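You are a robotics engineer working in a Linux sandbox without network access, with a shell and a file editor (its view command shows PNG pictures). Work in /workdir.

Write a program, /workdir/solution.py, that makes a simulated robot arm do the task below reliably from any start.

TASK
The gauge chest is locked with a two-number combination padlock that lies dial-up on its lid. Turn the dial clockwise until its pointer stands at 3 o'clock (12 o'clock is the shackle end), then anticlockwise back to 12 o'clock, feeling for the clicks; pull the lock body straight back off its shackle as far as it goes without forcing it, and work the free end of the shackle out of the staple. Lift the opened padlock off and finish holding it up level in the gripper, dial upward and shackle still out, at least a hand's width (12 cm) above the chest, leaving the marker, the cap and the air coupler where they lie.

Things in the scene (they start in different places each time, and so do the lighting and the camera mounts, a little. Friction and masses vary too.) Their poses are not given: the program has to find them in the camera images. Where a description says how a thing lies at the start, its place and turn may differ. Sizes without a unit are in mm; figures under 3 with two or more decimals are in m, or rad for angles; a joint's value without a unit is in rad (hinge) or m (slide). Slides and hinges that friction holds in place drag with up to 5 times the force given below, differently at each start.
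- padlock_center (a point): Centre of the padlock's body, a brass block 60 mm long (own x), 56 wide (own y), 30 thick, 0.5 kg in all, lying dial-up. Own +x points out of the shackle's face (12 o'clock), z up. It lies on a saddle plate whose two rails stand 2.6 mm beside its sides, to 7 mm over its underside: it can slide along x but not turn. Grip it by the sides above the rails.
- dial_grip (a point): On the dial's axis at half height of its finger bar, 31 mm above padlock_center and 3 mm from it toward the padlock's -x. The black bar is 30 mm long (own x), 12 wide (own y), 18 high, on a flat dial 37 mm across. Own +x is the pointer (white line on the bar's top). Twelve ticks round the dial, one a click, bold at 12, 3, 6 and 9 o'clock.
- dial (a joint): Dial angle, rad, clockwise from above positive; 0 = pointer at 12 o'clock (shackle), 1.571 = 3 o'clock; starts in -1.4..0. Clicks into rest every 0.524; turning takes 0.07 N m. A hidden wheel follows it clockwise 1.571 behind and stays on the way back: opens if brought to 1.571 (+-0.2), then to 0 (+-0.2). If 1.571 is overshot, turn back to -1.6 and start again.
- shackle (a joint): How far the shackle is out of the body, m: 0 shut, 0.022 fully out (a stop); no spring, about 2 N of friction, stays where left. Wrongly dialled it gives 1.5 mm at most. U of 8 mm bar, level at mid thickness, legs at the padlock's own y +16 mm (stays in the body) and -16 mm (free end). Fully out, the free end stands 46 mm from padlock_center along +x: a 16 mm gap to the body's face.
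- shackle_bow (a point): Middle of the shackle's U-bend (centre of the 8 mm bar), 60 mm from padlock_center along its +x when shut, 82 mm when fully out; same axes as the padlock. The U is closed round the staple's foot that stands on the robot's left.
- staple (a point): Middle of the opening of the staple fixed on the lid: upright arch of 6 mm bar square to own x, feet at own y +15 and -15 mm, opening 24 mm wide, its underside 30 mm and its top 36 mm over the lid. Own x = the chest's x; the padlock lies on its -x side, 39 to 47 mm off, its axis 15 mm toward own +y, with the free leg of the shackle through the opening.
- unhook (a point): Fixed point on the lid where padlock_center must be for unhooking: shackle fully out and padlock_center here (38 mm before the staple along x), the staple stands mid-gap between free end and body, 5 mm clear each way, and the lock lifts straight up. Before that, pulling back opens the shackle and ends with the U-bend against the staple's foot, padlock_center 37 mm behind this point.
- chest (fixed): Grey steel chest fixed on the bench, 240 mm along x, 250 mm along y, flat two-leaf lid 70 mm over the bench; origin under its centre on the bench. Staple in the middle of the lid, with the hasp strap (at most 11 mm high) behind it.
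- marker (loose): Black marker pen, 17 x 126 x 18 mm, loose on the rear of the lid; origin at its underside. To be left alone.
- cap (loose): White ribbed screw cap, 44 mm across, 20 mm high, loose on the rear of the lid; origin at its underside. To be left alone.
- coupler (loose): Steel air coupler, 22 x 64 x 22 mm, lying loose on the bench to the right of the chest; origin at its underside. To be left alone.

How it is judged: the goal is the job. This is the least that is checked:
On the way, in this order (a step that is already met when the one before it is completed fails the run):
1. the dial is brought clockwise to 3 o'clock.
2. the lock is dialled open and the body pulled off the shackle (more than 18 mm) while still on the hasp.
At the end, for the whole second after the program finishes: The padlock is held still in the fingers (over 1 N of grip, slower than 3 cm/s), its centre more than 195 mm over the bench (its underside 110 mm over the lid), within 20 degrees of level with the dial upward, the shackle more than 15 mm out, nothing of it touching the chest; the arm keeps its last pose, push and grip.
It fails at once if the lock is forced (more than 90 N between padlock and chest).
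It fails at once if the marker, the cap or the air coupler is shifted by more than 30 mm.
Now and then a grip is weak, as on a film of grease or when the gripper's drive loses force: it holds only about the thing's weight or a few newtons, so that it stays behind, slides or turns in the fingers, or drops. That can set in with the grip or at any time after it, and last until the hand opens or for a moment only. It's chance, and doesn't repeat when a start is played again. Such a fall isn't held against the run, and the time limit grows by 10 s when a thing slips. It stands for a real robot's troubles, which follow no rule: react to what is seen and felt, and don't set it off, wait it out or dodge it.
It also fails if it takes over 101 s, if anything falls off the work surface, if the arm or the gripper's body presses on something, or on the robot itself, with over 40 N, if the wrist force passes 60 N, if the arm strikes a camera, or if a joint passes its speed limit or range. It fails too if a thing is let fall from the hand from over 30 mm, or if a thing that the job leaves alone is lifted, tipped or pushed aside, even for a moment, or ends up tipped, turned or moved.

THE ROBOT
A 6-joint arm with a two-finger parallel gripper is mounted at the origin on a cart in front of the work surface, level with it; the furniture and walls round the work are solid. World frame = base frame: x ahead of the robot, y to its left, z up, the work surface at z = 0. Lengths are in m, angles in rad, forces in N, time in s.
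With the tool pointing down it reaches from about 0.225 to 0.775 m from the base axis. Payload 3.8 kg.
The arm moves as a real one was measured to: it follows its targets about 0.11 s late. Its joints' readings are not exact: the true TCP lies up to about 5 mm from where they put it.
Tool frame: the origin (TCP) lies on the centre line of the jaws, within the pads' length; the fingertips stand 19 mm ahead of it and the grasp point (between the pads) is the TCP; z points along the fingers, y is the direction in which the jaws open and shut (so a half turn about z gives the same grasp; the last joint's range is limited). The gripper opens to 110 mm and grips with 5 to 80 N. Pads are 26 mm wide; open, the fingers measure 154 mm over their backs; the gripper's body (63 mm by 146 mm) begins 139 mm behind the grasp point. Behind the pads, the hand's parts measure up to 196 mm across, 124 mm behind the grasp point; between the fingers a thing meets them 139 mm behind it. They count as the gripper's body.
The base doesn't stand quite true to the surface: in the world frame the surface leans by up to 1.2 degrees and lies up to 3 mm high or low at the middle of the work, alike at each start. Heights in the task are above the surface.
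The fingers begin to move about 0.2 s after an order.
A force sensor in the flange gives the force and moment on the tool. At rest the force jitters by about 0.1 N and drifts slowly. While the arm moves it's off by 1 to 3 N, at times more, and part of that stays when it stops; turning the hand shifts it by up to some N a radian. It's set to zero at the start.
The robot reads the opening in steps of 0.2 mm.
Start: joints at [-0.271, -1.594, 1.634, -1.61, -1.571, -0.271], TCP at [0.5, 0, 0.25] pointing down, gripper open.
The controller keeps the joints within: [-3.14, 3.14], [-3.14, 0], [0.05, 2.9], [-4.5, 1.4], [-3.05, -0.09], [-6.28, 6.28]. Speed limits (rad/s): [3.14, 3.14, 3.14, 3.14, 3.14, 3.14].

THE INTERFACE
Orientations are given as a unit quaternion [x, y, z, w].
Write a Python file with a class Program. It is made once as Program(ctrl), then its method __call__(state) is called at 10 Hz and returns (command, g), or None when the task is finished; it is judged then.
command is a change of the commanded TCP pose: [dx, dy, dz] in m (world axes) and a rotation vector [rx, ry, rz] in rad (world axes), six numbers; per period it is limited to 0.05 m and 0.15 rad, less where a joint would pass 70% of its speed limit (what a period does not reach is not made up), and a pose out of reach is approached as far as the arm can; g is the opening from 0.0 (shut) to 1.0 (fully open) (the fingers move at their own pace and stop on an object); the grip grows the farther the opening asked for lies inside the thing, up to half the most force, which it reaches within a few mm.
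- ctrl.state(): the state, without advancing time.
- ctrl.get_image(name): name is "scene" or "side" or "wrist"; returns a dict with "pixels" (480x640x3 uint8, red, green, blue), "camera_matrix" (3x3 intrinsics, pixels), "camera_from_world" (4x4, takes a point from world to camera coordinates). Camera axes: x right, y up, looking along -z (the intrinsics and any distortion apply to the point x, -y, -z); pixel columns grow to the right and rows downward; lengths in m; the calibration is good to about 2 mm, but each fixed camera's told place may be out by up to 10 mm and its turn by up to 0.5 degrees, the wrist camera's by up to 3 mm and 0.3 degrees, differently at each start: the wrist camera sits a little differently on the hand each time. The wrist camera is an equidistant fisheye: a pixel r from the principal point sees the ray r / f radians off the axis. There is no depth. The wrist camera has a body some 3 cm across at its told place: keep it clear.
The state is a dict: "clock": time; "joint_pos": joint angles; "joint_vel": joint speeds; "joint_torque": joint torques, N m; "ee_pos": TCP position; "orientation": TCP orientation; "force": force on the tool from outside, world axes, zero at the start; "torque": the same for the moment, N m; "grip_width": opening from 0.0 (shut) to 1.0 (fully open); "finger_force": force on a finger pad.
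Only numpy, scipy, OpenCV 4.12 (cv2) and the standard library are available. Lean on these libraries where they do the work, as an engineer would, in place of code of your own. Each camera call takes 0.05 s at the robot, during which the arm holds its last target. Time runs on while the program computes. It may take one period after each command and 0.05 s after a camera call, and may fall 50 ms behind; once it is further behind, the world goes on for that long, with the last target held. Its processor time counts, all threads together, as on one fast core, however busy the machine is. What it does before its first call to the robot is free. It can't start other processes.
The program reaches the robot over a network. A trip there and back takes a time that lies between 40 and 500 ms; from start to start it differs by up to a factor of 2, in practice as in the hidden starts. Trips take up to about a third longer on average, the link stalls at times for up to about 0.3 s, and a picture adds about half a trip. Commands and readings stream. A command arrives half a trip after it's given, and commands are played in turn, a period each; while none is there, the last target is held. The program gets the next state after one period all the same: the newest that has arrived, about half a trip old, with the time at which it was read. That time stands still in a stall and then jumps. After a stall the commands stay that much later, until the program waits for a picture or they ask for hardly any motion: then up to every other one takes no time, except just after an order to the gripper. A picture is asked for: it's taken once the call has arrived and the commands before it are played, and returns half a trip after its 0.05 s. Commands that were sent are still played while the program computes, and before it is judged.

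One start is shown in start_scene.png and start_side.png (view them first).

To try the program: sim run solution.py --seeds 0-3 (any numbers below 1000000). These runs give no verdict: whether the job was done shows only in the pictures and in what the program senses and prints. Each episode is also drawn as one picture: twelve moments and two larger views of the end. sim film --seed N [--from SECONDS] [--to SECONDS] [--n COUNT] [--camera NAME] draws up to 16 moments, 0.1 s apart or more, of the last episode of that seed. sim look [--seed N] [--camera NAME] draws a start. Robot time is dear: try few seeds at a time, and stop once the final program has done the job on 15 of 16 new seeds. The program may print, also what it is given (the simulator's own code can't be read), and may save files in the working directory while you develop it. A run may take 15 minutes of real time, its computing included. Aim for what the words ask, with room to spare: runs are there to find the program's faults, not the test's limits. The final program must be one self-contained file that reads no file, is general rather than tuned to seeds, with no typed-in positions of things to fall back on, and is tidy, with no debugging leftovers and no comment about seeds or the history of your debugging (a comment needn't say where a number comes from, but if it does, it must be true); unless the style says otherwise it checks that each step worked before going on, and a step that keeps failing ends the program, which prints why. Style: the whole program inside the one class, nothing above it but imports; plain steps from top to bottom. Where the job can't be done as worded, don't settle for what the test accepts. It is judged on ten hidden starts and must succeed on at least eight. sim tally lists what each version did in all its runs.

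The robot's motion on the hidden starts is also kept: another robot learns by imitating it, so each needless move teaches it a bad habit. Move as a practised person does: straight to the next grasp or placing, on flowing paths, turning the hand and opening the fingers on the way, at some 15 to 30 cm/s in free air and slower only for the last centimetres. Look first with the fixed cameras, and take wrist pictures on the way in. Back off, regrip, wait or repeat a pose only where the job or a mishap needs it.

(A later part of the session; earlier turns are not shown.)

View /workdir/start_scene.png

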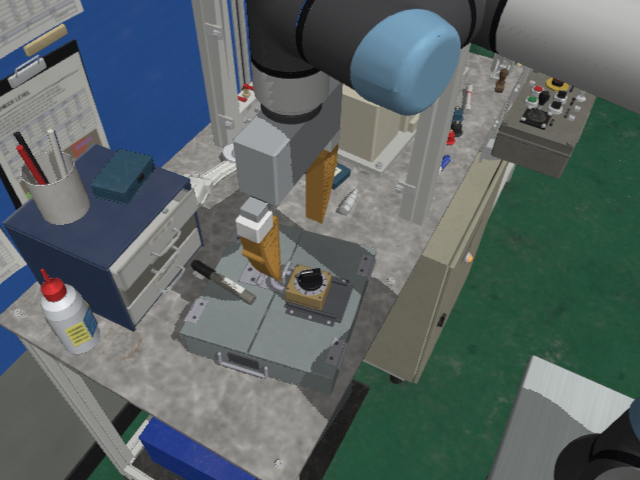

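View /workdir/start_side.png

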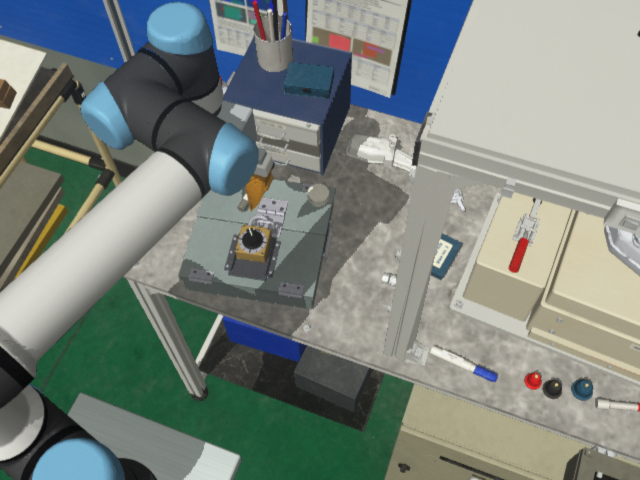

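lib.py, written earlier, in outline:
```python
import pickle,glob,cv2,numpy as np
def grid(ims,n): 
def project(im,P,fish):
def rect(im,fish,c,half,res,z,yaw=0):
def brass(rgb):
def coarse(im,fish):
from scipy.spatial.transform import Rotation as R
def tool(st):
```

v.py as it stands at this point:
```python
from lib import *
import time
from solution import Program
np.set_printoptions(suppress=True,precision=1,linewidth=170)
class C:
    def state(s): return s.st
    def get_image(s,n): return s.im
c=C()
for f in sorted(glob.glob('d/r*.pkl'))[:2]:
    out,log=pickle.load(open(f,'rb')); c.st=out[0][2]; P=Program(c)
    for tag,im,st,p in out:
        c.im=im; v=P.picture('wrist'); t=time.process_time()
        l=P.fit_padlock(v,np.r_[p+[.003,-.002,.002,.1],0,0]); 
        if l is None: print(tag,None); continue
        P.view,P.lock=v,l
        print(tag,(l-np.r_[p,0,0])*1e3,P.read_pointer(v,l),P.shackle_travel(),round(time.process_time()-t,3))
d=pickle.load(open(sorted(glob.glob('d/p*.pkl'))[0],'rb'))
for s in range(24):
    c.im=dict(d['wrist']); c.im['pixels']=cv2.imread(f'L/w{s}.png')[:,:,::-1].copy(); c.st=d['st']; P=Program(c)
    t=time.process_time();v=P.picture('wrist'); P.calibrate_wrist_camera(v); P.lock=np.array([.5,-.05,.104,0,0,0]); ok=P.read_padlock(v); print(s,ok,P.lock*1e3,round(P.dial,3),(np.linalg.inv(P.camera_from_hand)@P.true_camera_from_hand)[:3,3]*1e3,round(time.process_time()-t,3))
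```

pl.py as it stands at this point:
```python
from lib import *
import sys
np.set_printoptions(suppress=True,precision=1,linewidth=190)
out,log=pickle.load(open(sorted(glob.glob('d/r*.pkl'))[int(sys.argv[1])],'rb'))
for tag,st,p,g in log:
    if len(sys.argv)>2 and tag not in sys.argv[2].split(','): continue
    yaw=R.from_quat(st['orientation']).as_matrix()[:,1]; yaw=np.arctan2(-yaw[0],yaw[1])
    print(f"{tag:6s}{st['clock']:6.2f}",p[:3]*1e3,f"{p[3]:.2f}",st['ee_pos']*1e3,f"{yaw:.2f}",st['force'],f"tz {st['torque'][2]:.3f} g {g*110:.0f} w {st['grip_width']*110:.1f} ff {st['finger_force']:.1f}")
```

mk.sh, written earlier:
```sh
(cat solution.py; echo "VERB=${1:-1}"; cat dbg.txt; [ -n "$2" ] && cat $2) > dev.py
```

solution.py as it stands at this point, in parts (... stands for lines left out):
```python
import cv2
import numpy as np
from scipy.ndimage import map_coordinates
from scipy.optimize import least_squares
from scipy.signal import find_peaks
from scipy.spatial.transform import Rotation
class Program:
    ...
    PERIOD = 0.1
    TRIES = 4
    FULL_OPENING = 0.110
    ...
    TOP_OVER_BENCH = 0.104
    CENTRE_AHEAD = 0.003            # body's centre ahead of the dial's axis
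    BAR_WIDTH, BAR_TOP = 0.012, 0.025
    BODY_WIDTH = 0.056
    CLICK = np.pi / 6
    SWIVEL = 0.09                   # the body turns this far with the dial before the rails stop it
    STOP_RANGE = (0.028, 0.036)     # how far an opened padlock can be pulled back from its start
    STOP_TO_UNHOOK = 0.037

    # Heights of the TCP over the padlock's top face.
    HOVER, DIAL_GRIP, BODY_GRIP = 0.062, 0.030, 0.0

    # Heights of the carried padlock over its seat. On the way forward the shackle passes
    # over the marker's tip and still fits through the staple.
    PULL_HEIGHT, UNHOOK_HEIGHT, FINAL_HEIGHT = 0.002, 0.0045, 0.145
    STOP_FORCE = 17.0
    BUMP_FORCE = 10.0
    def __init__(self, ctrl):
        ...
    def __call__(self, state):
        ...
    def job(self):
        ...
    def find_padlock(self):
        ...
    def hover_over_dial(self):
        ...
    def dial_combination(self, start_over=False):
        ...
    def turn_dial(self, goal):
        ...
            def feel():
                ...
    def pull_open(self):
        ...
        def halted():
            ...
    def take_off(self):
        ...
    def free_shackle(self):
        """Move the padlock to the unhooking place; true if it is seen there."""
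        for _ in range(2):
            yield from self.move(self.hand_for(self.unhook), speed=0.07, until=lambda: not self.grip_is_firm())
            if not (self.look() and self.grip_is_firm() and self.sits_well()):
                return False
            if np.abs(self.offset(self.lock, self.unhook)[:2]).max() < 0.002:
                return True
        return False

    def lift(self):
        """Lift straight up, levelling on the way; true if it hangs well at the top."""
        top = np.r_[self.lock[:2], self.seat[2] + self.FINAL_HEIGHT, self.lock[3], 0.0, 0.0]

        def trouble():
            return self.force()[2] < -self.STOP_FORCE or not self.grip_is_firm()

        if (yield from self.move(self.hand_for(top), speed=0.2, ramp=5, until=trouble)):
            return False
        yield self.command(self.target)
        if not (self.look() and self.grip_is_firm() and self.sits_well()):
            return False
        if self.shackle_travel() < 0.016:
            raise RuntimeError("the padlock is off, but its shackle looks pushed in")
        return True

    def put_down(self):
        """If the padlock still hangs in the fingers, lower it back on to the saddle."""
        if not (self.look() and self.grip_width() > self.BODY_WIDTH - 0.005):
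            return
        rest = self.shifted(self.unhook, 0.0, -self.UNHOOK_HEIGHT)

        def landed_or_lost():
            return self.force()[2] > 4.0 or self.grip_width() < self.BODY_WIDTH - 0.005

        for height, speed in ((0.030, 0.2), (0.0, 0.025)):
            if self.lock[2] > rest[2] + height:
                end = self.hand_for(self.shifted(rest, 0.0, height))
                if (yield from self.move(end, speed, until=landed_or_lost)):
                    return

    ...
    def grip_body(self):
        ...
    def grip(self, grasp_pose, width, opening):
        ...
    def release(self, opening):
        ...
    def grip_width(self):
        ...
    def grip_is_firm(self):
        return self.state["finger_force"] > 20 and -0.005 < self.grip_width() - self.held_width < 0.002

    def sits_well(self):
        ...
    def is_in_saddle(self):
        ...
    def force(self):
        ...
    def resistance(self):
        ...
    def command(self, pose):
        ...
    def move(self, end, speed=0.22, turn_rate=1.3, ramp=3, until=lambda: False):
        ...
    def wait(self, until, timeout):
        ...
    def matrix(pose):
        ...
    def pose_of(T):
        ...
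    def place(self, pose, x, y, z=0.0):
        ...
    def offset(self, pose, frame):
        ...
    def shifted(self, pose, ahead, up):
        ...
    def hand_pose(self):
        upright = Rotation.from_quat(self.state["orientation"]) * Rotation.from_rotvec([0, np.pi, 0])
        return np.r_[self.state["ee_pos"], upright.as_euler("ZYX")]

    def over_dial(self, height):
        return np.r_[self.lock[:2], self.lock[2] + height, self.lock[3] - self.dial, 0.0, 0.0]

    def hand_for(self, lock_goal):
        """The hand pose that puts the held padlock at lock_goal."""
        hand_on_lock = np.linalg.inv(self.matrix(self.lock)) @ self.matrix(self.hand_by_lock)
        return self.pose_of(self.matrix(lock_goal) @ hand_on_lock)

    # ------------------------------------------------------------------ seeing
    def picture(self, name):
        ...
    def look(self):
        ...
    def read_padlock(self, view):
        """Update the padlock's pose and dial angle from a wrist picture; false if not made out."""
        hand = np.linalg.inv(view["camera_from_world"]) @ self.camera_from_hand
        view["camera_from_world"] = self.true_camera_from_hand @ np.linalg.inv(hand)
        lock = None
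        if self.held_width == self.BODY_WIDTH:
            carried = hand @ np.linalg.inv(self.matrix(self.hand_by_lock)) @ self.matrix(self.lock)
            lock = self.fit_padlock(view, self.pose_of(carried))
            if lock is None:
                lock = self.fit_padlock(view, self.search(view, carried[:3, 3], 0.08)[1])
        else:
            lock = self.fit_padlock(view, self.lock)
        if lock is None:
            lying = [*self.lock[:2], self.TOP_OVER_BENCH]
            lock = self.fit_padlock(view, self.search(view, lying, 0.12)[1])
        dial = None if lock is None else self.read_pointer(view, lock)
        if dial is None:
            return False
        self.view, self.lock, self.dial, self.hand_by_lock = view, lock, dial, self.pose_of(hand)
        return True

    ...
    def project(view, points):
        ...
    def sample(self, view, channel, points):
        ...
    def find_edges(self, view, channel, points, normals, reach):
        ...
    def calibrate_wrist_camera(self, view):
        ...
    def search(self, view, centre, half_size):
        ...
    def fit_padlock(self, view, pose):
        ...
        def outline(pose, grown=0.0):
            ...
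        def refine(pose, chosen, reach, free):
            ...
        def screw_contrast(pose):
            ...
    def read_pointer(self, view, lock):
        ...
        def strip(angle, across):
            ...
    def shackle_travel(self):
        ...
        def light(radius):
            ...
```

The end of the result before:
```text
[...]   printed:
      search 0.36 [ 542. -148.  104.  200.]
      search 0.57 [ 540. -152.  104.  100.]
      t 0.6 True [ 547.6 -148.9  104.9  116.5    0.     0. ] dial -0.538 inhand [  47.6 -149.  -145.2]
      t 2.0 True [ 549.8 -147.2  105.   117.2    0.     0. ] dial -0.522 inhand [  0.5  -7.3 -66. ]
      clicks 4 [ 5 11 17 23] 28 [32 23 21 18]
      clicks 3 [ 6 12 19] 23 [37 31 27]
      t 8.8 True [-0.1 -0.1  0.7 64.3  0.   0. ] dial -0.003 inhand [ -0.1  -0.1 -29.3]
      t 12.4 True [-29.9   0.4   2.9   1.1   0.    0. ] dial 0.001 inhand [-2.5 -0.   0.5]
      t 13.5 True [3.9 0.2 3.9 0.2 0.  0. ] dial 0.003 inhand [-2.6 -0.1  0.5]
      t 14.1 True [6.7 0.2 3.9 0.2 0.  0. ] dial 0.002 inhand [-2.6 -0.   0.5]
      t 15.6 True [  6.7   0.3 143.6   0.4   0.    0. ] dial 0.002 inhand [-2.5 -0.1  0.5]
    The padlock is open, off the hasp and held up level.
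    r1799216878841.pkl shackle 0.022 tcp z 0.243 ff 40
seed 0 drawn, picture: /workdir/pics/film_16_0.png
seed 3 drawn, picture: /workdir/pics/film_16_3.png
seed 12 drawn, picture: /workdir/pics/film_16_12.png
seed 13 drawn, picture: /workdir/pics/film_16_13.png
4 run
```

```bash
cd /workdir; cat > v.py <<'E'
from lib import *
ims=[]
for f in sorted(glob.glob('d/r*.pkl'))[-4:]:
    out,log=pickle.load(open(f,'rb'))
    pre,raw,ok,l,d=out[-2]
    im=dict(raw); im['camera_from_world']=pre['true_camera_from_hand']@np.linalg.inv(pre['camera_from_hand'])@raw['camera_from_world']
    c=l[:2]+.041*np.array([np.cos(l[3]),np.sin(l[3])])
    for z in (l[2]-.015,pre['seat'][2]-.001):
        r=rect(im,True,c,.045,.0002,z,l[3]); r[225]=[255,0,0]; r[185,::3]=255; r[265,::3]=255; ims.append(r)
cv2.imwrite('w.png',grid(ims,4))
E
python3 v.py; python3 pl.py -1 | awk 'NR%1==0' | cut -c1-150
```

View /workdir/w.png

```text
hover_over_dial  0.00 [500.3   3.8 244.5] 0.03 [500.    0.  250.1] 0.00 [0. 0. 0.] tz -0.017 g 44 w 110.0 ff 0.0
hover_over_dial  0.79 [500.9  11.5 233.4] 0.10 [500.    0.  250.1] 0.00 [-0.1  0.1  0. ] tz 0.010 g 44 w 110.0 ff 0.0
hover_over_dial  0.89 [501.8  22.9 216.6] 0.21 [500.2   0.9 248.9] 0.01 [-0.4 -0.6  0.7] tz -0.013 g 44 w 110.0 ff 0.0
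hover_over_dial  0.99 [502.7  34.3 199.9] 0.31 [500.7   4.8 243. ] 0.05 [-1.3 -0.4  0.5] tz -0.004 g 44 w 109.5 ff 0.0
hover_over_dial  1.09 [503.6  45.7 183.1] 0.41 [501.3  12.5 231.7] 0.11 [-1.3 -1.5  1.5] tz 0.004 g 44 w 80.9 ff 0.0
hover_over_dial  1.19 [504.2  53.4 172. ] 0.48 [502.2  23.2 216. ] 0.21 [-0.5 -0.2 -0.3] tz -0.021 g 44 w 50.1 ff 0.0
hover_over_dial  1.29 [504.6  57.2 166.4] 0.51 [502.9  33.9 200.3] 0.31 [-0.9 -0.8  0.6] tz -0.003 g 44 w 44.7 ff 0.0
grip    1.39 [504.5  57.1 162.9] 0.51 [503.6  44.3 185.1] 0.40 [-0.3 -0.8 -0.5] tz -0.028 g 44 w 44.0 ff 0.0
grip    1.75 [504.3  57.  155.8] 0.51 [504.5  57.1 166.5] 0.51 [-0.  -1.1  0.5] tz 0.004 g 44 w 44.0 ff 0.0
grip    1.86 [504.   56.9 145.3] 0.51 [504.6  57.1 165.8] 0.51 [ 0.  -1.4  1.2] tz -0.014 g 44 w 44.0 ff 0.0
grip    1.96 [503.8  56.8 138.3] 0.51 [504.6  57.1 162.4] 0.51 [ 0.1 -0.8  1.1] tz -0.020 g 44 w 44.0 ff 0.0
grip    2.06 [503.7  56.8 134.7] 0.51 [504.4  57.  155.6] 0.51 [ 0.8 -0.7  1.1] tz 0.002 g 44 w 44.0 ff 0.0
grip    2.16 [503.7  56.8 134.7] 0.51 [504.   56.9 146.4] 0.51 [ 0.7 -1.  -0.2] tz -0.000 g 4 w 44.0 ff 0.0
grip    2.26 [503.7  56.8 134.7] 0.51 [503.7  56.8 139.4] 0.51 [-0.1 -0.5 -0.1] tz -0.009 g 4 w 44.0 ff 0.0
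grip    2.36 [503.7  56.8 134.7] 0.51 [503.6  56.8 135.7] 0.51 [-0.2 -1.4 -0.3] tz -0.013 g 4 w 44.0 ff 0.0
grip    2.46 [503.7  56.8 134.7] 0.51 [503.7  56.7 134.9] 0.51 [-0.2 -1.2  0.4] tz -0.025 g 4 w 44.0 ff 0.0
grip    2.56 [503.7  56.8 134.7] 0.51 [503.7  56.7 134.7] 0.51 [-0.  -0.8  0.5] tz -0.012 g 4 w 18.5 ff 0.0
turn_dial  2.65 [503.7  56.8 134.7] 0.48 [503.7  56.7 134.7] 0.51 [ 0.1 -1.5  0.5] tz 0.016 g 4 w 9.6 ff 40.0
turn_dial  2.70 [503.7  56.8 134.7] 0.42 [503.8  56.6 134.8] 0.51 [ 0.2 -1.5  0.4] tz -0.002 g 4 w 9.6 ff 40.0
turn_dial  2.70 [503.7  56.8 134.7] 0.34 [503.8  56.6 134.8] 0.51 [ 0.2 -1.5  0.4] tz -0.002 g 4 w 9.6 ff 40.0
turn_dial  2.96 [503.7  56.8 134.7] 0.25 [503.7  56.7 134.7] 0.49 [-0.  -1.1  0.3] tz 0.080 g 4 w 9.6 ff 40.0
turn_dial  3.06 [503.7  56.8 134.7] 0.16 [503.7  56.7 134.8] 0.46 [ 0.1 -0.8  0.4] tz 0.089 g 4 w 9.6 ff 40.0
turn_dial  3.16 [503.7  56.8 134.7] 0.08 [503.7  56.8 134.7] 0.39 [ 0.8  0.8 -0. ] tz 0.174 g 4 w 9.6 ff 40.0
turn_dial  3.26 [503.7  56.8 134.7] -0.01 [503.8  56.9 134.7] 0.31 [ 1.3  0.4 -0.5] tz 0.034 g 4 w 9.6 ff 40.0
turn_dial  3.36 [503.7  56.8 134.7] -0.10 [503.8  56.9 134.8] 0.23 [0.  1.2 0.7] tz 0.001 g 4 w 9.6 ff 40.0
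turn_dial  3.46 [503.7  56.8 134.7] -0.19 [503.8  56.9 134.8] 0.14 [-0.3  1.5  0.7] tz 0.017 g 4 w 9.6 ff 40.0
turn_dial  3.56 [503.7  56.8 134.7] -0.27 [503.7  56.9 134.7] 0.05 [-0.1  1.9  0.6] tz -0.017 g 4 w 9.6 ff 40.0
turn_dial  3.65 [503.7  56.8 134.7] -0.36 [503.8  56.9 134.8] -0.03 [-0.   1.6  1.5] tz -0.042 g 4 w 9.6 ff 40.0
turn_dial  3.76 [503.7  56.8 134.7] -0.45 [503.7  57.  134.8] -0.12 [ 0.1  1.7 -0. ] tz 0.130 g 4 w 9.6 ff 40.0
turn_dial  3.85 [503.7  56.8 134.7] -0.53 [503.8  57.  134.7] -0.20 [ 0.2  3.2 -0.1] tz 0.061 g 4 w 9.6 ff 40.0
turn_dial  3.96 [503.7  56.8 134.7] -0.62 [503.7  57.  134.8] -0.30 [0.2 2.8 0.6] tz -0.000 g 4 w 9.6 ff 40.0
turn_dial  4.05 [503.7  56.8 134.7] -0.71 [503.8  57.  134.8] -0.38 [-0.4  4.   1.3] tz -0.028 g 4 w 9.6 ff 40.0
turn_dial  4.16 [503.7  56.8 134.7] -0.79 [503.8  57.  134.8] -0.47 [-0.5  3.   0.8] tz -0.033 g 4 w 9.6 ff 40.0
turn_dial  4.26 [503.7  56.8 134.7] -0.88 [503.7  57.  134.8] -0.56 [-0.3  4.   0.9] tz -0.058 g 4 w 9.6 ff 40.0
turn_dial  4.35 [503.7  56.8 134.7] -0.97 [503.8  57.  134.8] -0.64 [0.4 4.1 0.1] tz 0.107 g 4 w 9.6 ff 40.0
turn_dial  4.45 [503.7  56.8 134.7] -1.06 [503.8  57.  134.9] -0.72 [0.7 3.8 1.6] tz -0.006 g 4 w 9.6 ff 40.0
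turn_dial  4.56 [503.7  56.8 134.7] -1.14 [503.8  56.9 134.9] -0.82 [0.7 3.8 1.6] tz -0.045 g 4 w 9.6 ff 40.0
turn_dial  4.65 [503.7  56.8 134.7] -1.23 [503.8  57.  134.9] -0.90 [0.4 4.  1. ] tz -0.061 g 4 w 9.6 ff 40.0
turn_dial  4.76 [503.7  56.8 134.7] -1.32 [503.9  57.  134.9] -0.99 [1.2 4.8 1.4] tz -0.083 g 4 w 9.6 ff 40.0
turn_dial  4.86 [503.7  56.8 134.7] -1.40 [503.8  56.9 134.9] -1.08 [0.7 3.7 1.9] tz -0.083 g 4 w 9.6 ff 40.0
turn_dial  4.96 [503.7  56.8 134.7] -1.49 [503.8  56.9 134.9] -1.17 [1.3 5.  1.7] tz 0.084 g 4 w 9.6 ff 40.0
turn_dial  5.05 [503.7  56.8 134.7] -1.58 [503.9  56.9 134.9] -1.25 [1.6 4.5 1.9] tz 0.005 g 4 w 9.6 ff 40.0
turn_dial  5.16 [503.7  56.8 134.7] -1.64 [503.9  56.9 134.9] -1.34 [1.5 4.8 2.1] tz -0.086 g 4 w 9.6 ff 40.0
turn_dial  5.26 [503.7  56.8 134.7] -1.67 [503.9  57.  134.9] -1.43 [2.7 4.4 2.1] tz -0.068 g 4 w 9.6 ff 40.0
turn_dial  5.36 [503.7  56.8 134.7] -1.67 [503.9  56.9 134.9] -1.51 [2.4 4.5 2.1] tz -0.083 g 4 w 9.6 ff 40.0
turn_dial  5.46 [503.7  56.8 134.7] -1.64 [503.9  56.9 134.9] -1.59 [1.8 3.9 1.8] tz -0.130 g 4 w 9.6 ff 40.0
turn_dial  5.56 [503.7  56.8 134.7] -1.58 [503.9  56.9 134.9] -1.64 [2.5 4.6 1.9] tz -0.127 g 4 w 9.6 ff 40.0
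turn_dial  5.66 [503.7  56.8 134.7] -1.49 [503.9  56.9 134.9] -1.66 [2.7 4.4 1.6] tz -0.080 g 4 w 9.6 ff 40.0
turn_dial  5.76 [503.7  56.8 134.7] -1.40 [503.9  56.9 134.9] -1.65 [2.5 4.6 1.5] tz -0.146 g 4 w 9.6 ff 40.0
turn_dial  5.85 [503.7  56.8 134.7] -1.32 [503.8  56.9 134.9] -1.62 [0.7 3.7 3.1] tz -0.196 g 4 w 9.6 ff 40.0
turn_dial  5.95 [503.7  56.8 134.7] -1.23 [503.5  56.8 134.8] -1.55 [-1.1  2.8  2.8] tz -0.233 g 4 w 9.6 ff 40.0
turn_dial  6.06 [503.7  56.8 134.7] -1.14 [503.5  56.6 134.8] -1.47 [-1.5  2.3  3.3] tz -0.233 g 4 w 9.6 ff 40.0
turn_dial  6.16 [503.7  56.8 134.7] -1.05 [503.5  56.6 134.8] -1.38 [-2.2  1.9  3.3] tz -0.116 g 4 w 9.6 ff 40.0
turn_dial  6.26 [503.7  56.8 134.7] -0.96 [503.5  56.6 134.7] -1.29 [-2.6  2.5  2.9] tz -0.110 g 4 w 9.6 ff 40.0
turn_dial  6.35 [503.7  56.8 134.7] -0.88 [503.5  56.6 134.7] -1.21 [-1.6  1.8  2.2] tz -0.086 g 4 w 9.6 ff 40.0
turn_dial  6.46 [503.7  56.8 134.7] -0.79 [503.6  56.6 134.8] -1.12 [-1.   1.7  1.6] tz -0.080 g 4 w 9.6 ff 40.0
turn_dial  6.56 [503.7  56.8 134.7] -0.70 [503.6  56.6 134.8] -1.03 [-2.4  1.8  1.5] tz -0.039 g 4 w 9.6 ff 40.0
turn_dial  6.66 [503.7  56.8 134.7] -0.61 [503.6  56.6 134.7] -0.94 [-2.   1.3  2.5] tz -0.228 g 4 w 9.6 ff 40.0
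turn_dial  6.76 [503.7  56.8 134.7] -0.53 [503.5  56.6 134.7] -0.85 [-2.   1.8  3.5] tz -0.105 g 4 w 9.6 ff 40.0
turn_dial  6.86 [503.7  56.8 134.7] -0.44 [503.6  56.7 134.8] -0.77 [-1.7  1.6  2.3] tz -0.091 g 4 w 9.6 ff 40.0
turn_dial  6.96 [503.7  56.8 134.7] -0.35 [503.6  56.6 134.8] -0.68 [-1.7  2.4  2. ] tz -0.066 g 4 w 9.6 ff 40.0
turn_dial  7.06 [503.7  56.8 134.7] -0.26 [503.5  56.7 134.7] -0.59 [-1.5  1.3  1.3] tz -0.059 g 4 w 9.6 ff 40.0
turn_dial  7.16 [503.7  56.8 134.7] -0.18 [503.6  56.7 134.7] -0.50 [-3.3  0.7  1.6] tz -0.038 g 4 w 9.6 ff 40.0
turn_dial  7.26 [503.7  56.8 134.7] -0.09 [503.6  56.6 134.7] -0.42 [-2.8  0.1  1.5] tz -0.191 g 4 w 9.6 ff 40.0
turn_dial  7.36 [503.7  56.8 134.7] -0.00 [503.6  56.6 134.8] -0.33 [-2.7 -0.2  2.9] tz -0.057 g 4 w 9.6 ff 40.0
turn_dial  7.46 [503.7  56.8 134.7] 0.06 [503.6  56.7 134.8] -0.24 [-2.1 -0.   2.5] tz -0.046 g 4 w 9.6 ff 40.0
turn_dial  7.56 [503.7  56.8 134.7] 0.09 [503.6  56.6 134.7] -0.15 [-1.5 -0.7  1. ] tz -0.035 g 4 w 9.6 ff 40.0
turn_dial  7.66 [503.7  56.8 134.7] 0.09 [503.6  56.6 134.7] -0.07 [-2.  -0.8  1.5] tz -0.011 g 4 w 9.6 ff 40.0
release  7.76 [503.7  56.8 134.7] 0.09 [503.6  56.6 134.7] 0.01 [-2.  -0.6  1.6] tz 0.023 g 78 w 9.6 ff 40.0
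release  7.86 [503.7  56.8 134.7] 0.09 [503.6  56.6 134.8] 0.06 [-1.8 -1.1  1.4] tz 0.017 g 78 w 9.6 ff 40.0
release  7.96 [503.7  56.8 134.7] 0.09 [503.6  56.6 134.7] 0.08 [-2.2 -1.1  1.6] tz -0.036 g 78 w 9.6 ff 40.0
release  8.06 [503.7  56.8 134.7] 0.09 [503.6  56.6 134.7] 0.08 [-2.  -1.3  1.8] tz -0.043 g 78 w 9.6 ff 40.0
release  8.16 [503.7  56.8 134.7] 0.09 [503.6  56.6 134.8] 0.09 [-0.4  0.1  0.3] tz -0.021 g 78 w 14.5 ff 0.0
grip    8.26 [504.   56.8 131.4] 0.08 [503.7  56.7 134.8] 0.09 [-0.2 -0.2  0.2] tz -0.014 g 78 w 48.2 ff 0.0
grip    8.62 [504.7  56.7 124.8] 0.08 [503.7  56.8 134.7] 0.09 [-0.2 -0.1  0.3] tz -0.014 g 78 w 77.9 ff 0.0
grip    8.71 [505.6  56.7 114.8] 0.08 [503.8  56.7 134.1] 0.09 [-0.3 -0.4  0.4] tz -0.022 g 78 w 77.9 ff 0.0
grip    8.81 [506.2  56.7 108.1] 0.08 [504.2  56.7 130.9] 0.08 [-0.4  0.1  1.2] tz -0.022 g 78 w 77.9 ff 0.0
grip    8.92 [506.6  56.7 104.8] 0.07 [504.9  56.7 123.7] 0.08 [-0.8 -0.5  1.2] tz -0.016 g 78 w 77.9 ff 0.0
grip    9.02 [506.6  56.7 104.8] 0.07 [505.6  56.7 115.2] 0.08 [ 0.  -0.1  0.6] tz -0.008 g 48 w 77.9 ff 0.0
grip    9.12 [506.6  56.7 104.8] 0.07 [506.1  56.6 108.8] 0.08 [-0.1 -0.4  0.1] tz -0.017 g 48 w 77.9 ff 0.0
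grip    9.22 [506.6  56.7 104.8] 0.07 [506.4  56.7 105.6] 0.07 [-0.4 -0.3  0.3] tz -0.006 g 48 w 77.9 ff 0.0
grip    9.32 [506.6  56.7 104.8] 0.07 [506.5  56.7 104.9] 0.07 [-0.2 -0.4  0.8] tz 0.009 g 48 w 77.4 ff 0.0
grip    9.42 [506.6  56.7 104.8] 0.07 [506.5  56.7 104.8] 0.07 [-0.8  3.7  1.1] tz -0.007 g 48 w 54.7 ff 13.0
pull_open  9.52 [505.9  56.7 104.8] 0.07 [506.6  56.7 104.8] 0.07 [-0.5  0.4  1. ] tz -0.008 g 48 w 53.6 ff 40.0
pull_open  9.61 [504.6  56.7 104.9] 0.07 [506.5  56.8 104.8] 0.07 [-0.4  0.5  1.1] tz 0.016 g 48 w 53.6 ff 40.0
pull_open  9.72 [502.6  56.7 105.1] 0.06 [506.4  56.8 104.8] 0.07 [ 2.2  0.1 -1.4] tz -0.002 g 48 w 53.6 ff 40.0
pull_open  9.81 [500.6  56.7 105.2] 0.06 [505.9  56.7 104.9] 0.07 [ 1.9 -0.  -1.7] tz -0.031 g 48 w 52.9 ff 40.0
pull_open  9.92 [498.6  56.7 105.3] 0.05 [504.4  56.7 104.9] 0.07 [ 1.5 -0.5 -2.3] tz 0.016 g 48 w 52.9 ff 40.0
pull_open 10.02 [496.6  56.7 105.5] 0.05 [502.5  56.7 104.9] 0.06 [ 0.9 -0.1 -2.9] tz 0.015 g 48 w 52.9 ff 40.0
pull_open 10.12 [494.6  56.8 105.6] 0.04 [500.4  56.7 105. ] 0.06 [ 1.1 -0.3 -4.5] tz 0.016 g 48 w 52.9 ff 40.0
pull_open 10.22 [492.6  56.8 105.8] 0.03 [498.3  56.7 105.1] 0.05 [ 1.1  0.2 -5.3] tz 0.016 g 48 w 52.9 ff 40.0
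pull_open 10.31 [490.6  56.8 105.9] 0.03 [497.   56.7 105.5] 0.05 [ 5.  -0.1 -2.1] tz 0.081 g 48 w 52.9 ff 40.0
pull_open 10.42 [488.7  56.8 106. ] 0.02 [495.3  56.8 105.8] 0.04 [ 8.5  0.7 -5.7] tz 0.046 g 48 w 52.9 ff 40.0
pull_open 10.51 [486.7  56.8 106.2] 0.02 [493.6  56.9 105.8] 0.04 [ 7.9  1.2 -6.1] tz 0.084 g 48 w 52.9 ff 40.0
pull_open 10.62 [484.7  56.8 106.3] 0.01 [491.4  57.  105.9] 0.03 [ 7.8  1.9 -6.4] tz 0.110 g 48 w 52.9 ff 40.0
pull_open 10.71 [482.7  56.8 106.5] 0.01 [489.5  57.1 106. ] 0.02 [ 7.4  2.2 -6.1] tz 0.153 g 48 w 52.9 ff 40.0
pull_open 10.81 [480.7  56.9 106.6] 0.00 [487.5  57.1 106.2] 0.02 [ 8.   2.4 -6.2] tz 0.193 g 48 w 52.9 ff 40.0
pull_open 10.92 [479.4  56.9 106.7] -0.00 [485.3  57.2 106.3] 0.01 [ 7.4  2.3 -6.7] tz 0.173 g 48 w 52.9 ff 40.0
pull_open 11.01 [478.7  56.9 106.7] -0.00 [483.5  57.2 106.4] 0.01 [ 8.1  2.5 -6.5] tz 0.160 g 48 w 52.9 ff 40.0
pull_open 11.12 [478.   56.9 106.7] -0.00 [481.5  57.2 106.6] 0.00 [ 8.1  2.9 -6.7] tz 0.199 g 48 w 52.9 ff 40.0
pull_open 11.22 [477.4  56.9 106.7] -0.00 [480.1  57.2 106.6] -0.00 [ 7.8  2.5 -7.1] tz 0.201 g 48 w 52.9 ff 40.0
pull_open 11.32 [476.7  56.9 106.7] -0.00 [479.3  57.3 106.7] -0.00 [ 7.6  2.9 -6.9] tz 0.214 g 48 w 52.9 ff 40.0
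pull_open 11.42 [476.   56.9 106.7] -0.00 [478.6  57.2 106.7] -0.00 [ 7.7  2.8 -6.7] tz 0.234 g 48 w 52.9 ff 40.0
pull_open 11.52 [475.3  56.9 106.7] -0.00 [477.9  57.2 106.7] -0.00 [ 8.   2.6 -6.1] tz 0.217 g 48 w 52.9 ff 40.0
pull_open 11.62 [474.6  56.9 106.7] -0.00 [477.2  57.2 106.7] -0.00 [ 7.8  2.8 -5.9] tz 0.226 g 48 w 52.9 ff 40.0
pull_open 11.71 [473.9  56.9 106.7] -0.00 [476.6  57.2 106.7] -0.00 [ 8.   3.2 -6.5] tz 0.204 g 48 w 52.9 ff 40.0
pull_open 11.81 [473.3  56.9 106.7] -0.00 [475.9  57.2 106.7] -0.00 [ 8.   3.1 -6.2] tz 0.211 g 48 w 52.9 ff 40.0
pull_open 11.92 [472.6  56.9 106.7] -0.00 [475.2  57.2 106.7] -0.00 [ 8.2  3.  -6.3] tz 0.192 g 48 w 52.9 ff 40.0
pull_open 12.00 [471.9  56.9 106.7] -0.00 [474.6  57.2 106.7] -0.00 [ 8.2  2.6 -6.3] tz 0.207 g 48 w 52.9 ff 40.0
pull_open 12.12 [471.2  56.9 106.7] -0.00 [473.8  57.2 106.7] -0.00 [ 7.9  2.8 -6.5] tz 0.190 g 48 w 52.9 ff 40.0
pull_open 12.22 [470.5  56.9 106.7] -0.00 [473.4  57.2 106.9] -0.00 [11.6  2.5 -7.3] tz 0.215 g 48 w 52.9 ff 40.0
pull_open 12.32 [469.9  56.9 106.7] -0.00 [473.2  57.2 107.1] -0.00 [15.3  2.9 -7.8] tz 0.219 g 48 w 52.9 ff 40.0
free_shackle 12.42 [472.1  56.9 106.9] -0.01 [472.9  57.2 107.3] -0.00 [18.8  3.  -8.8] tz 0.247 g 48 w 52.9 ff 40.0
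free_shackle 12.71 [476.5  56.9 107.2] -0.01 [472.4  57.1 107.7] -0.00 [ 25.4   3.1 -10. ] tz 0.201 g 48 w 52.9 ff 40.0
free_shackle 12.81 [483.1  56.9 107.6] -0.01 [472.6  57.2 107.6] -0.00 [20.7  3.3 -8.8] tz 0.206 g 48 w 52.9 ff 40.0
free_shackle 12.88 [489.7  56.9 108.1] -0.01 [473.   57.2 107.4] -0.00 [13.1  3.4 -7.4] tz 0.227 g 48 w 52.9 ff 40.0
free_shackle 13.02 [496.4  56.9 108.6] -0.01 [476.3  57.  106.7] -0.01 [-1.   0.4 -6.2] tz -0.019 g 48 w 52.9 ff 40.0
free_shackle 13.12 [503.   56.8 109. ] -0.01 [482.4  56.9 107.2] -0.01 [-1.2  0.7 -6.1] tz -0.039 g 48 w 52.9 ff 40.0
free_shackle 13.21 [507.4  56.8 109.3] -0.01 [488.3  56.9 107.6] -0.01 [-0.9 -0.1 -6. ] tz -0.031 g 48 w 52.9 ff 40.0
free_shackle 13.32 [509.6  56.8 109.5] -0.01 [495.5  56.9 108. ] -0.01 [-0.5  0.7 -7. ] tz -0.046 g 48 w 52.9 ff 40.0
free_shackle 13.41 [509.8  56.8 109.6] -0.01 [501.3  56.9 108.4] -0.01 [-0.5  0.9 -5.9] tz -0.041 g 48 w 52.9 ff 40.0
free_shackle 13.77 [510.   56.9 109.7] -0.01 [509.1  56.9 108.9] -0.01 [-1.2 -0.  -6. ] tz -0.035 g 48 w 52.9 ff 40.0
free_shackle 13.87 [510.2  56.9 109.8] -0.01 [509.2  56.9 108.9] -0.01 [-1.   0.1 -5.7] tz -0.019 g 48 w 52.9 ff 40.0
lift   13.97 [510.2  56.9 113.3] -0.01 [509.4  56.9 109. ] -0.01 [-0.7  0.  -5.9] tz -0.038 g 48 w 52.9 ff 40.0
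lift   14.27 [510.1  56.9 120.3] -0.01 [509.7  56.9 109.2] -0.01 [-0.9  0.1 -5.9] tz -0.057 g 48 w 52.9 ff 40.0
lift   14.37 [510.1  56.9 130.9] -0.01 [509.6  56.9 110. ] -0.01 [-0.8 -0.4 -6.5] tz -0.019 g 48 w 52.9 ff 40.0
lift   14.47 [510.   56.9 144.9] -0.01 [509.5  56.9 113.6] -0.01 [-0.4  0.4 -6.5] tz -0.035 g 48 w 52.9 ff 40.0
lift   14.57 [509.9  56.9 162.4] -0.01 [509.6  56.9 120.2] -0.01 [-0.   0.2 -7.7] tz -0.016 g 48 w 52.9 ff 40.0
lift   14.66 [509.9  56.9 180. ] -0.01 [509.6  56.9 129.4] -0.01 [-0.7  1.  -7.8] tz 0.003 g 48 w 52.9 ff 40.0
lift   14.77 [509.8  56.9 197.5] -0.01 [509.6  56.9 144.1] -0.01 [-0.8  0.  -7.6] tz -0.009 g 48 w 52.9 ff 40.0
lift   14.87 [509.7  56.9 215.1] -0.01 [509.7  56.9 160.9] -0.01 [-1.3  0.2 -6.1] tz -0.033 g 48 w 52.9 ff 40.0
lift   14.96 [509.6  56.9 229.1] -0.01 [509.7  56.8 176.8] -0.01 [-1.  -0.8 -7.1] tz -0.004 g 48 w 52.9 ff 40.0
lift   15.07 [509.6  56.9 239.7] -0.01 [509.6  56.8 195.8] -0.01 [-0.7 -0.9 -7.3] tz -0.024 g 48 w 52.9 ff 40.0
lift   15.17 [509.6  56.9 246.7] -0.01 [509.6  56.8 212.8] -0.01 [-1.8  1.2 -6.4] tz -0.002 g 48 w 52.9 ff 40.0
lift   15.27 [509.5  56.9 250.2] -0.01 [509.6  56.8 227. ] -0.01 [-0.5 -0.3 -5.7] tz -0.021 g 48 w 52.9 ff 40.0
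lift   15.36 [509.5  56.9 250.2] -0.01 [509.4  56.9 237. ] -0.01 [-0.3  0.  -6.3] tz -0.020 g 48 w 52.9 ff 40.0
job    15.47 [509.5  56.9 250.2] -0.01 [509.4  56.9 245. ] -0.01 [-0.2  0.9 -5.7] tz -0.024 g 48 w 52.9 ff 40.0
```

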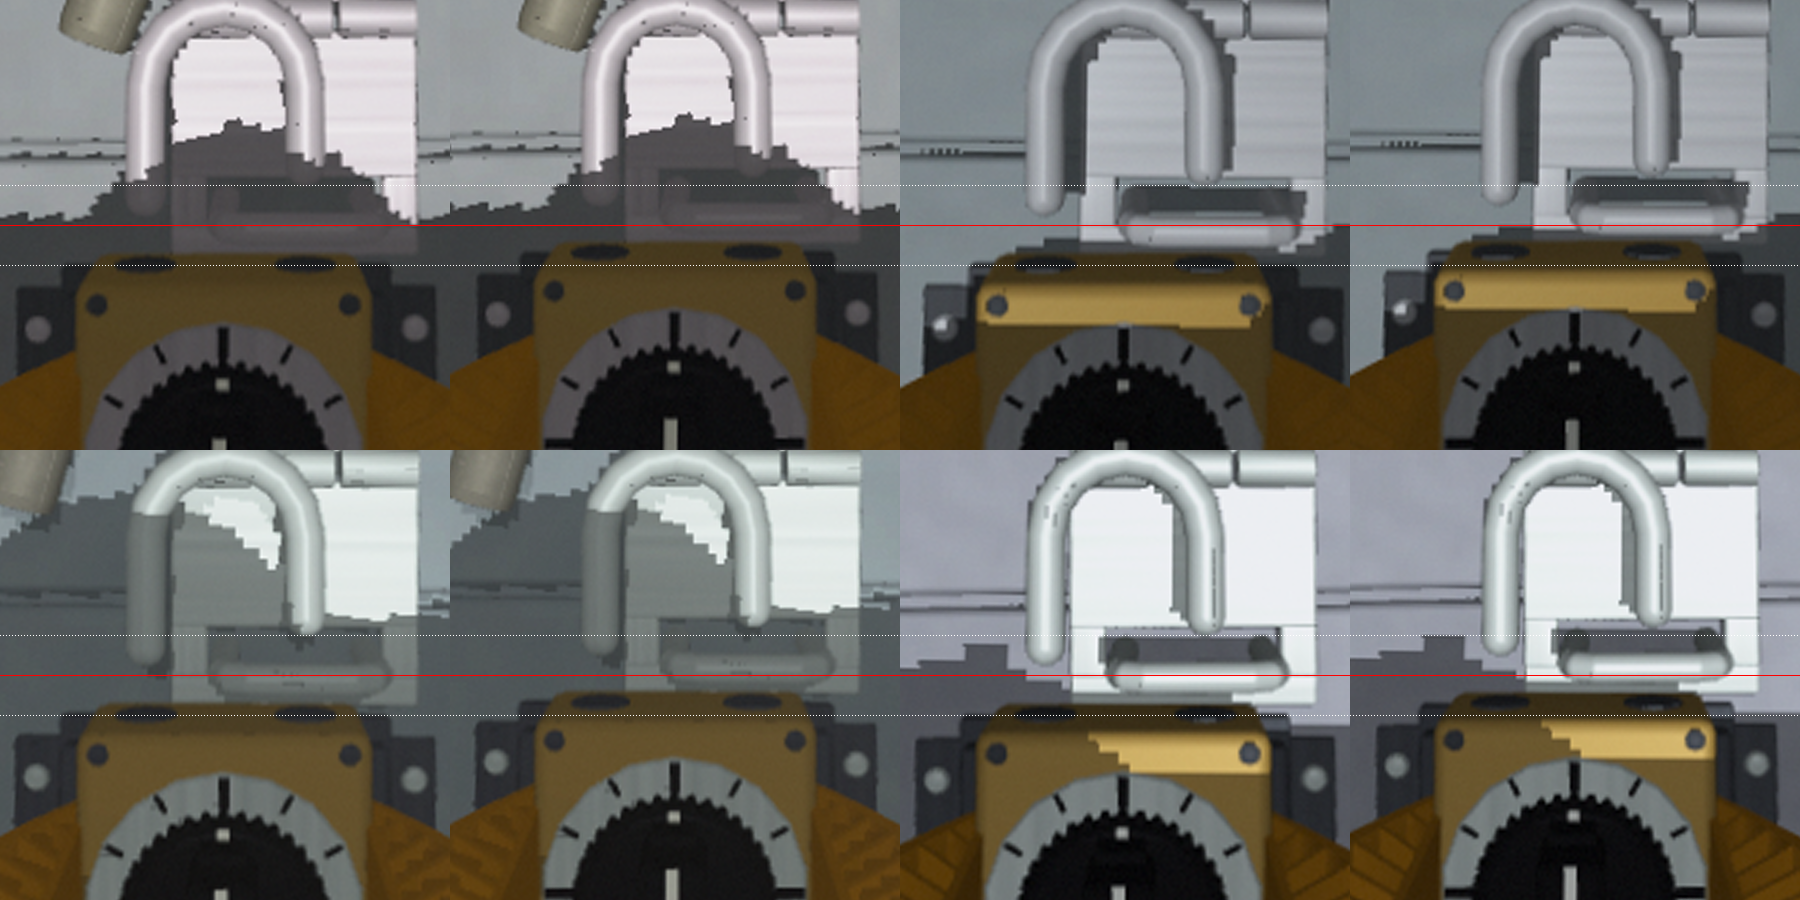

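```bash
cd /workdir; python3 - <<'E'
s=open('solution.py').read()
def rep(a,b):
    global s
    assert a in s,a
    s=s.replace(a,b)
rep("    STOP_TO_UNHOOK = 0.037\n","    STOP_TO_UNHOOK = 0.0385         # 37 mm, and what the stop gives under the pull\n")
rep("self.offset(self.lock, self.unhook)[:2]","self.offset(self.carried(self.target), self.unhook)[:2]")
rep("""        top = np.r_[self.lock[:2], self.seat[2] + self.FINAL_HEIGHT, self.lock[3], 0.0, 0.0]
""","""        x, y, _, yaw = self.carried(self.target)[:4]
        top = np.array([x, y, self.seat[2] + self.FINAL_HEIGHT, yaw, 0.0, 0.0])
""")
rep("""    def hand_for(self""","""    def carried(self, hand):
        \"\"\"The held padlock's pose with the hand at the given pose.\"\"\"
        lock_in_hand = np.linalg.inv(self.matrix(self.hand_by_lock)) @ self.matrix(self.lock)
        return self.pose_of(self.matrix(hand) @ lock_in_hand)

    def hand_for(self""")
rep("""            carried = hand @ np.linalg.inv(self.matrix(self.hand_by_lock)) @ self.matrix(self.lock)
            lock = self.fit_padlock(view, self.pose_of(carried))
""","""            carried = self.carried(self.pose_of(hand))
            lock = self.fit_padlock(view, carried)
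""")
rep("carried[:3, 3]","carried[:3]")
rep("and -0.005 < self.grip_width() - self.held_width < 0.002","and self.grip_width() < self.held_width + 0.002")
rep("self.BODY_WIDTH - 0.005","self.BODY_WIDTH - 0.0065")
open('solution.py','w').write(s)
E
sh mk.sh 1; sim run dev.py --seeds 17-24 | cut -c1-200 | grep -v drawn
```

```text
seed 17: ran (17.6 s, 0.05 s of it while the program computed)
  peaks (forces smoothed over 0.04 s; joint_speed as a share of its limit): {'wrist_N': 30.24, 'joint_speed': 0.43}
  printed:
      search 0.46 [502. -82. 104.  -0.]
      search 0.56 [488. -94. 104.  -0.]
      t 0.7 True [493.8 -85.3 105.    0.4   0.    0. ] dial -1.051 inhand [  -6.2  -85.3 -145.1]
      t 2.1 True [495.6 -85.  104.8   1.9   0.    0. ] dial -1.049 inhand [ -2.5  -3.5 -66.2]
      clicks 5 [ 6 12 18 24 30] 34 [41 42 43 43 45]
      clicks 3 [ 7 13 20] 23 [41 39 46]
      t 9.8 True [-0.  -0.4  0.6 59.3  0.   0. ] dial -0.014 inhand [ -0.1  -0.4 -29.4]
      t 13.5 True [-30.5   0.4   3.2   4.    0.    0. ] dial 0.002 inhand [-2.3 -0.1  0.6]
      t 14.6 True [ 4.4  0.1  3.9 -0.3  0.   0. ] dial -0.000 inhand [-2.4 -0.1  0.6]
      t 16.2 True [  7.8  -0.  143.6  -0.2   0.    0. ] dial -0.002 inhand [-2.4 -0.1  0.7]
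    The padlock is open, off the hasp and held up level.
    r1799216983370.pkl shackle 0.022 tcp z 0.238 ff 40
seed 18: ran (18.52 s, 0.22 s of it while the program computed)
  peaks (forces smoothed over 0.04 s; joint_speed as a share of its limit): {'wrist_N': 30.62, 'joint_speed': 0.37}
  printed:
      search 0.48 [ 492.    0.  104. -100.]
      search 0.54 [ 494.    2.  104. -100.]
      t 0.7 True [ 495.9   -5.8  104.7 -112.7    0.     0. ] dial -1.045 inhand [  -4.1   -5.8 -145.4]
      t 1.9 True [ 496.1   -5.8  104.6 -108.2    0.     0. ] dial -1.048 inhand [ -0.2  -0.4 -66.7]
      clicks 5 [ 6 12 18 24 30] 34 [27 34 34 36 36]
      clicks 3 [ 4 13 19] 23 [ 7 40 38]
      t 9.7 True [ 0.  -0.1  0.8 93.9  0.   0. ] dial 0.005 inhand [  0.   -0.1 -29.2]
      t 14.5 True [-36.5  -0.    3.3   2.6   0.    0. ] dial 0.004 inhand [-2.3 -0.1  0.4]
      t 15.6 True [-1.6 -0.   3.9 -1.3  0.   0. ] dial -0.002 inhand [-2.4 -0.2  0.4]
      t 17.1 True [  1.8   0.  143.7  -0.5   0.    0. ] dial -0.001 inhand [-2.4 -0.2  0.5]
    The padlock is open, off the hasp and held up level.
    r1799216990293.pkl shackle 0.021 tcp z 0.243 ff 40
seed 19: ran (17.06 s, 0.17 s of it while the program computed)
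  peaks (forces smoothed over 0.04 s; joint_speed as a share of its limit): {'wrist_N': 29.26, 'joint_speed': 0.47}
  printed:
      search 0.45 [ 510. -100.  104.   -0.]
      search 0.58 [ 522. -104.  104.   -0.]
      t 0.6 True [ 515.6 -105.2  104.6  -53.9    0.     0. ] dial -1.060 inhand [  15.6 -105.2 -145.5]
      t 1.8 True [ 517.5 -105.1  104.2  -46.5    0.     0. ] dial -1.058 inhand [ -3.   -5.7 -66.9]
      clicks 5 [ 7 13 18 25 31] 34 [47 41  9 44 26]
      clicks 3 [ 3 12 18] 23 [ 6 32 22]
      t 9.3 True [ 0.4 -0.2  1.  61.1  0.   0. ] dial -0.008 inhand [  0.4  -0.3 -29. ]
      t 13.2 True [-31.4   0.5   3.2   2.3   0.    0. ] dial -0.006 inhand [-2.4 -0.   0.7]
      t 14.2 True [3.5 0.1 3.8 0.5 0.  0. ] dial -0.006 inhand [-2.5 -0.1  0.6]
      t 15.6 True [  6.9   0.  143.6  -0.1   0.    0. ] dial -0.006 inhand [-2.5 -0.1  0.7]
    The padlock is open, off the hasp and held up level.
    r1799216989832.pkl shackle 0.021 tcp z 0.243 ff 40
seed 20: ran (16.78 s, 0.23 s of it while the program computed)
  peaks (forces smoothed over 0.04 s; joint_speed as a share of its limit): {'wrist_N': 27.25, 'joint_speed': 0.46}
  printed:
      search 0.43 [ 508. -138.  104.  300.]
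      search 0.58 [ 516. -136.  104.  300.]
      t 0.5 True [ 510.3 -128.9  104.8  264.2    0.     0. ] dial -0.526 inhand [  10.3 -128.9 -145.3]
      t 1.7 True [ 512.4 -128.5  105.2  263.3    0.     0. ] dial -0.525 inhand [ -3.2  -7.7 -66.8]
      clicks 4 [ 6 11 17 23] 28 [42 13 14 11]
      clicks 3 [ 3 10 18] 23 [ 6 10 35]
      t 8.8 True [ 0.2 -0.3  0.8 43.6  0.   0. ] dial -0.007 inhand [  0.2  -0.3 -29.2]
      t 12.7 True [-31.4   0.7   2.6   3.1   0.    0. ] dial -0.005 inhand [-2.3 -0.1  0.5]
      t 13.8 True [3.6 0.2 4.  1.1 0.  0. ] dial -0.003 inhand [-2.4 -0.2  0.5]
      t 15.4 True [  6.9   0.  143.6   1.3   0.    0. ] dial 0.001 inhand [-2.4 -0.2  0.5]
    The padlock is open, off the hasp and held up level.
    r1799216982918.pkl shackle 0.022 tcp z 0.241 ff 40
seed 21: ran (17.1 s, 0.1 s of it while the program computed)
  peaks (forces smoothed over 0.04 s; joint_speed as a share of its limit): {'wrist_N': 26.46, 'joint_speed': 0.3}
  printed:
      search 0.45 [ 478.    8.  104. -400.]
      search 0.53 [ 510.  -22.  104. -300.]
      search 0.8 [ 526.  -14.  104. -300.]
      t 0.6 True [ 526.3  -13.   103.6 -308.9    0.     0. ] dial -0.769 inhand [  26.3  -13.  -146.5]
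      t 1.6 True [ 526.6  -12.4  104.5 -307.8    0.     0. ] dial -0.757 inhand [  2.3  -1.7 -68.6]
      clicks 4 [ 7 13 19 25] 30 [15 11 12 16]
      clicks 3 [ 5 12 19] 23 [11 16 23]
      t 8.8 True [ 0.  -0.4 -0.1 92.2  0.   0. ] dial 0.009 inhand [  0.   -0.4 -30.1]
      t 13.2 True [-33.9  -0.    2.6   1.7   0.    0. ] dial 0.001 inhand [-1.5  0.  -0.1]
      t 14.2 True [ 0.6 -0.1  3.7  0.3  0.   0. ] dial -0.001 inhand [-2.1  0.  -0.4]
      t 15.8 True [  4.   -0.  143.7  -0.    0.    0. ] dial -0.001 inhand [-2.1  0.  -0.3]
    The padlock is open, off the hasp and held up level.
    r1799217017894.pkl shackle 0.022 tcp z 0.244 ff 40
seed 22: ran (16.74 s, 0.06 s of it while the program computed)
  peaks (forces smoothed over 0.04 s; joint_speed as a share of its limit): {'wrist_N': 29.3, 'joint_speed': 0.47}
  printed:
      search 0.4 [490. -82. 104. 100.]
      search 0.59 [496. -90. 104. 200.]
      t 0.5 True [500.8 -88.4 105.3 188.6   0.    0. ] dial -0.825 inhand [   0.8  -88.4 -144.9]
      t 1.7 True [501.6 -87.9 104.9 188.7   0.    0. ] dial -0.826 inhand [ -3.1  -3.4 -67. ]
      clicks 5 [ 3  8 14 21 28] 31 [ 6 24 18 11 32]
      clicks 3 [ 5 13 19] 23 [ 6 14 15]
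      t 8.9 True [ 0.1 -0.6  0.8 73.2  0.   0. ] dial -0.009 inhand [  0.   -0.6 -29.2]
      t 12.9 True [-32.1   0.3   2.9   1.5   0.    0. ] dial 0.002 inhand [-2.5 -0.   0.4]
      t 13.9 True [2.9 0.2 3.8 0.3 0.  0. ] dial 0.003 inhand [-2.6 -0.1  0.4]
      t 15.4 True [  6.2   0.  143.7   0.4   0.    0. ] dial 0.001 inhand [-2.5 -0.1  0.4]
    The padlock is open, off the hasp and held up level.
    r1799217019016.pkl shackle 0.021 tcp z 0.242 ff 40
seed 23: ran (20.21 s, 0.05 s of it while the program computed)
  peaks (forces smoothed over 0.04 s; joint_speed as a share of its limit): {'wrist_N': 34.64, 'joint_speed': 0.42}
  printed:
      search 0.5 [484. -66. 104. 200.]
      search 0.6 [484. -70. 104. 100.]
      t 0.6 True [491.  -66.2 105.8 134.2   0.    0. ] dial -1.047 inhand [  -9.   -66.2 -144.3]
      t 2.0 True [492.5 -66.  105.6 133.7   0.    0. ] dial -1.050 inhand [ -2.   -2.4 -65.9]
      clicks 5 [ 5 11 17 23 29] 34 [29 28 21 18 19]
      clicks 3 [ 4 14 20] 23 [ 5 17 20]
      t 9.6 True [  0.1  -0.7   0.4 104.7   0.    0. ] dial 0.004 inhand [  0.   -0.7 -29.6]
      t 11.1 True [  0.1  -0.7   0.3 103.6   0.    0. ] dial -0.006 inhand [-2.4 -0.1 -0.2]
      t 11.9 True [  0.2  -0.6   0.5 103.9   0.    0. ] dial -0.003 inhand [-1.4 -0.1 -0.1]
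    The padlock slipped during the pull: gripping it again.
      t 16.3 True [-33.7   0.5   3.3   7.2   0.    0. ] dial 0.002 inhand [-1.9 -0.1  0.6]
      t 17.4 True [ 0.5  0.2  3.3 -2.4  0.   0. ] dial -0.001 inhand [-2.7 -0.1  0.1]
      t 18.9 True [  3.8   0.  143.5  -2.2   0.    0. ] dial -0.000 inhand [-2.7 -0.1  0.1]
    The padlock is open, off the hasp and held up level.
    r1799217029364.pkl shackle 0.022 tcp z 0.245 ff 40
seed 24: ran (16.72 s, 0.07 s of it while the program computed)
  peaks (forces smoothed over 0.04 s; joint_speed as a share of its limit): {'wrist_N': 28.81, 'joint_speed': 0.38}
  printed:
      search 0.52 [508.  20. 104. 300.]
      search 0.54 [510.   0. 104. 200.]
      t 0.6 True [511.5  12.6 104.2 234.9   0.    0. ] dial -0.532 inhand [  11.5   12.6 -145.9]
      t 1.6 True [511.1  12.4 104.4 238.1   0.    0. ] dial -0.521 inhand [  1.    0.2 -68.1]
      clicks 1 [4] 28 [6]
      t 5.6 True [  0.1   0.    0.2 -95.    0.    0. ] dial 1.537 inhand [  0.  -0. -30.]
      clicks 2 [ 4 12] 23 [10  9]
      t 8.1 True [ -0.3  -0.3  -0.3 103.9   0.    0. ] dial 0.024 inhand [ -0.2   0.  -30.3]
      t 8.8 True [ -0.2  -0.3   0.3 102.    0.    0. ] dial 0.001 inhand [ -0.2  -0.2 -29.7]
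      t 12.9 True [-33.4   0.1   3.1   1.9   0.    0. ] dial 0.004 inhand [-2.4 -0.   0.5]
      t 13.9 True [1.7 0.1 4.1 0.2 0.  0. ] dial 0.008 inhand [-2.4 -0.1  0.6]
      t 15.4 True [  5.    0.  143.5   0.4   0.    0. ] dial 0.007 inhand [-2.4 -0.1  0.6]
    The padlock is open, off the hasp and held up level.
    r1799217030281.pkl shackle 0.021 tcp z 0.243 ff 40
8 run
```

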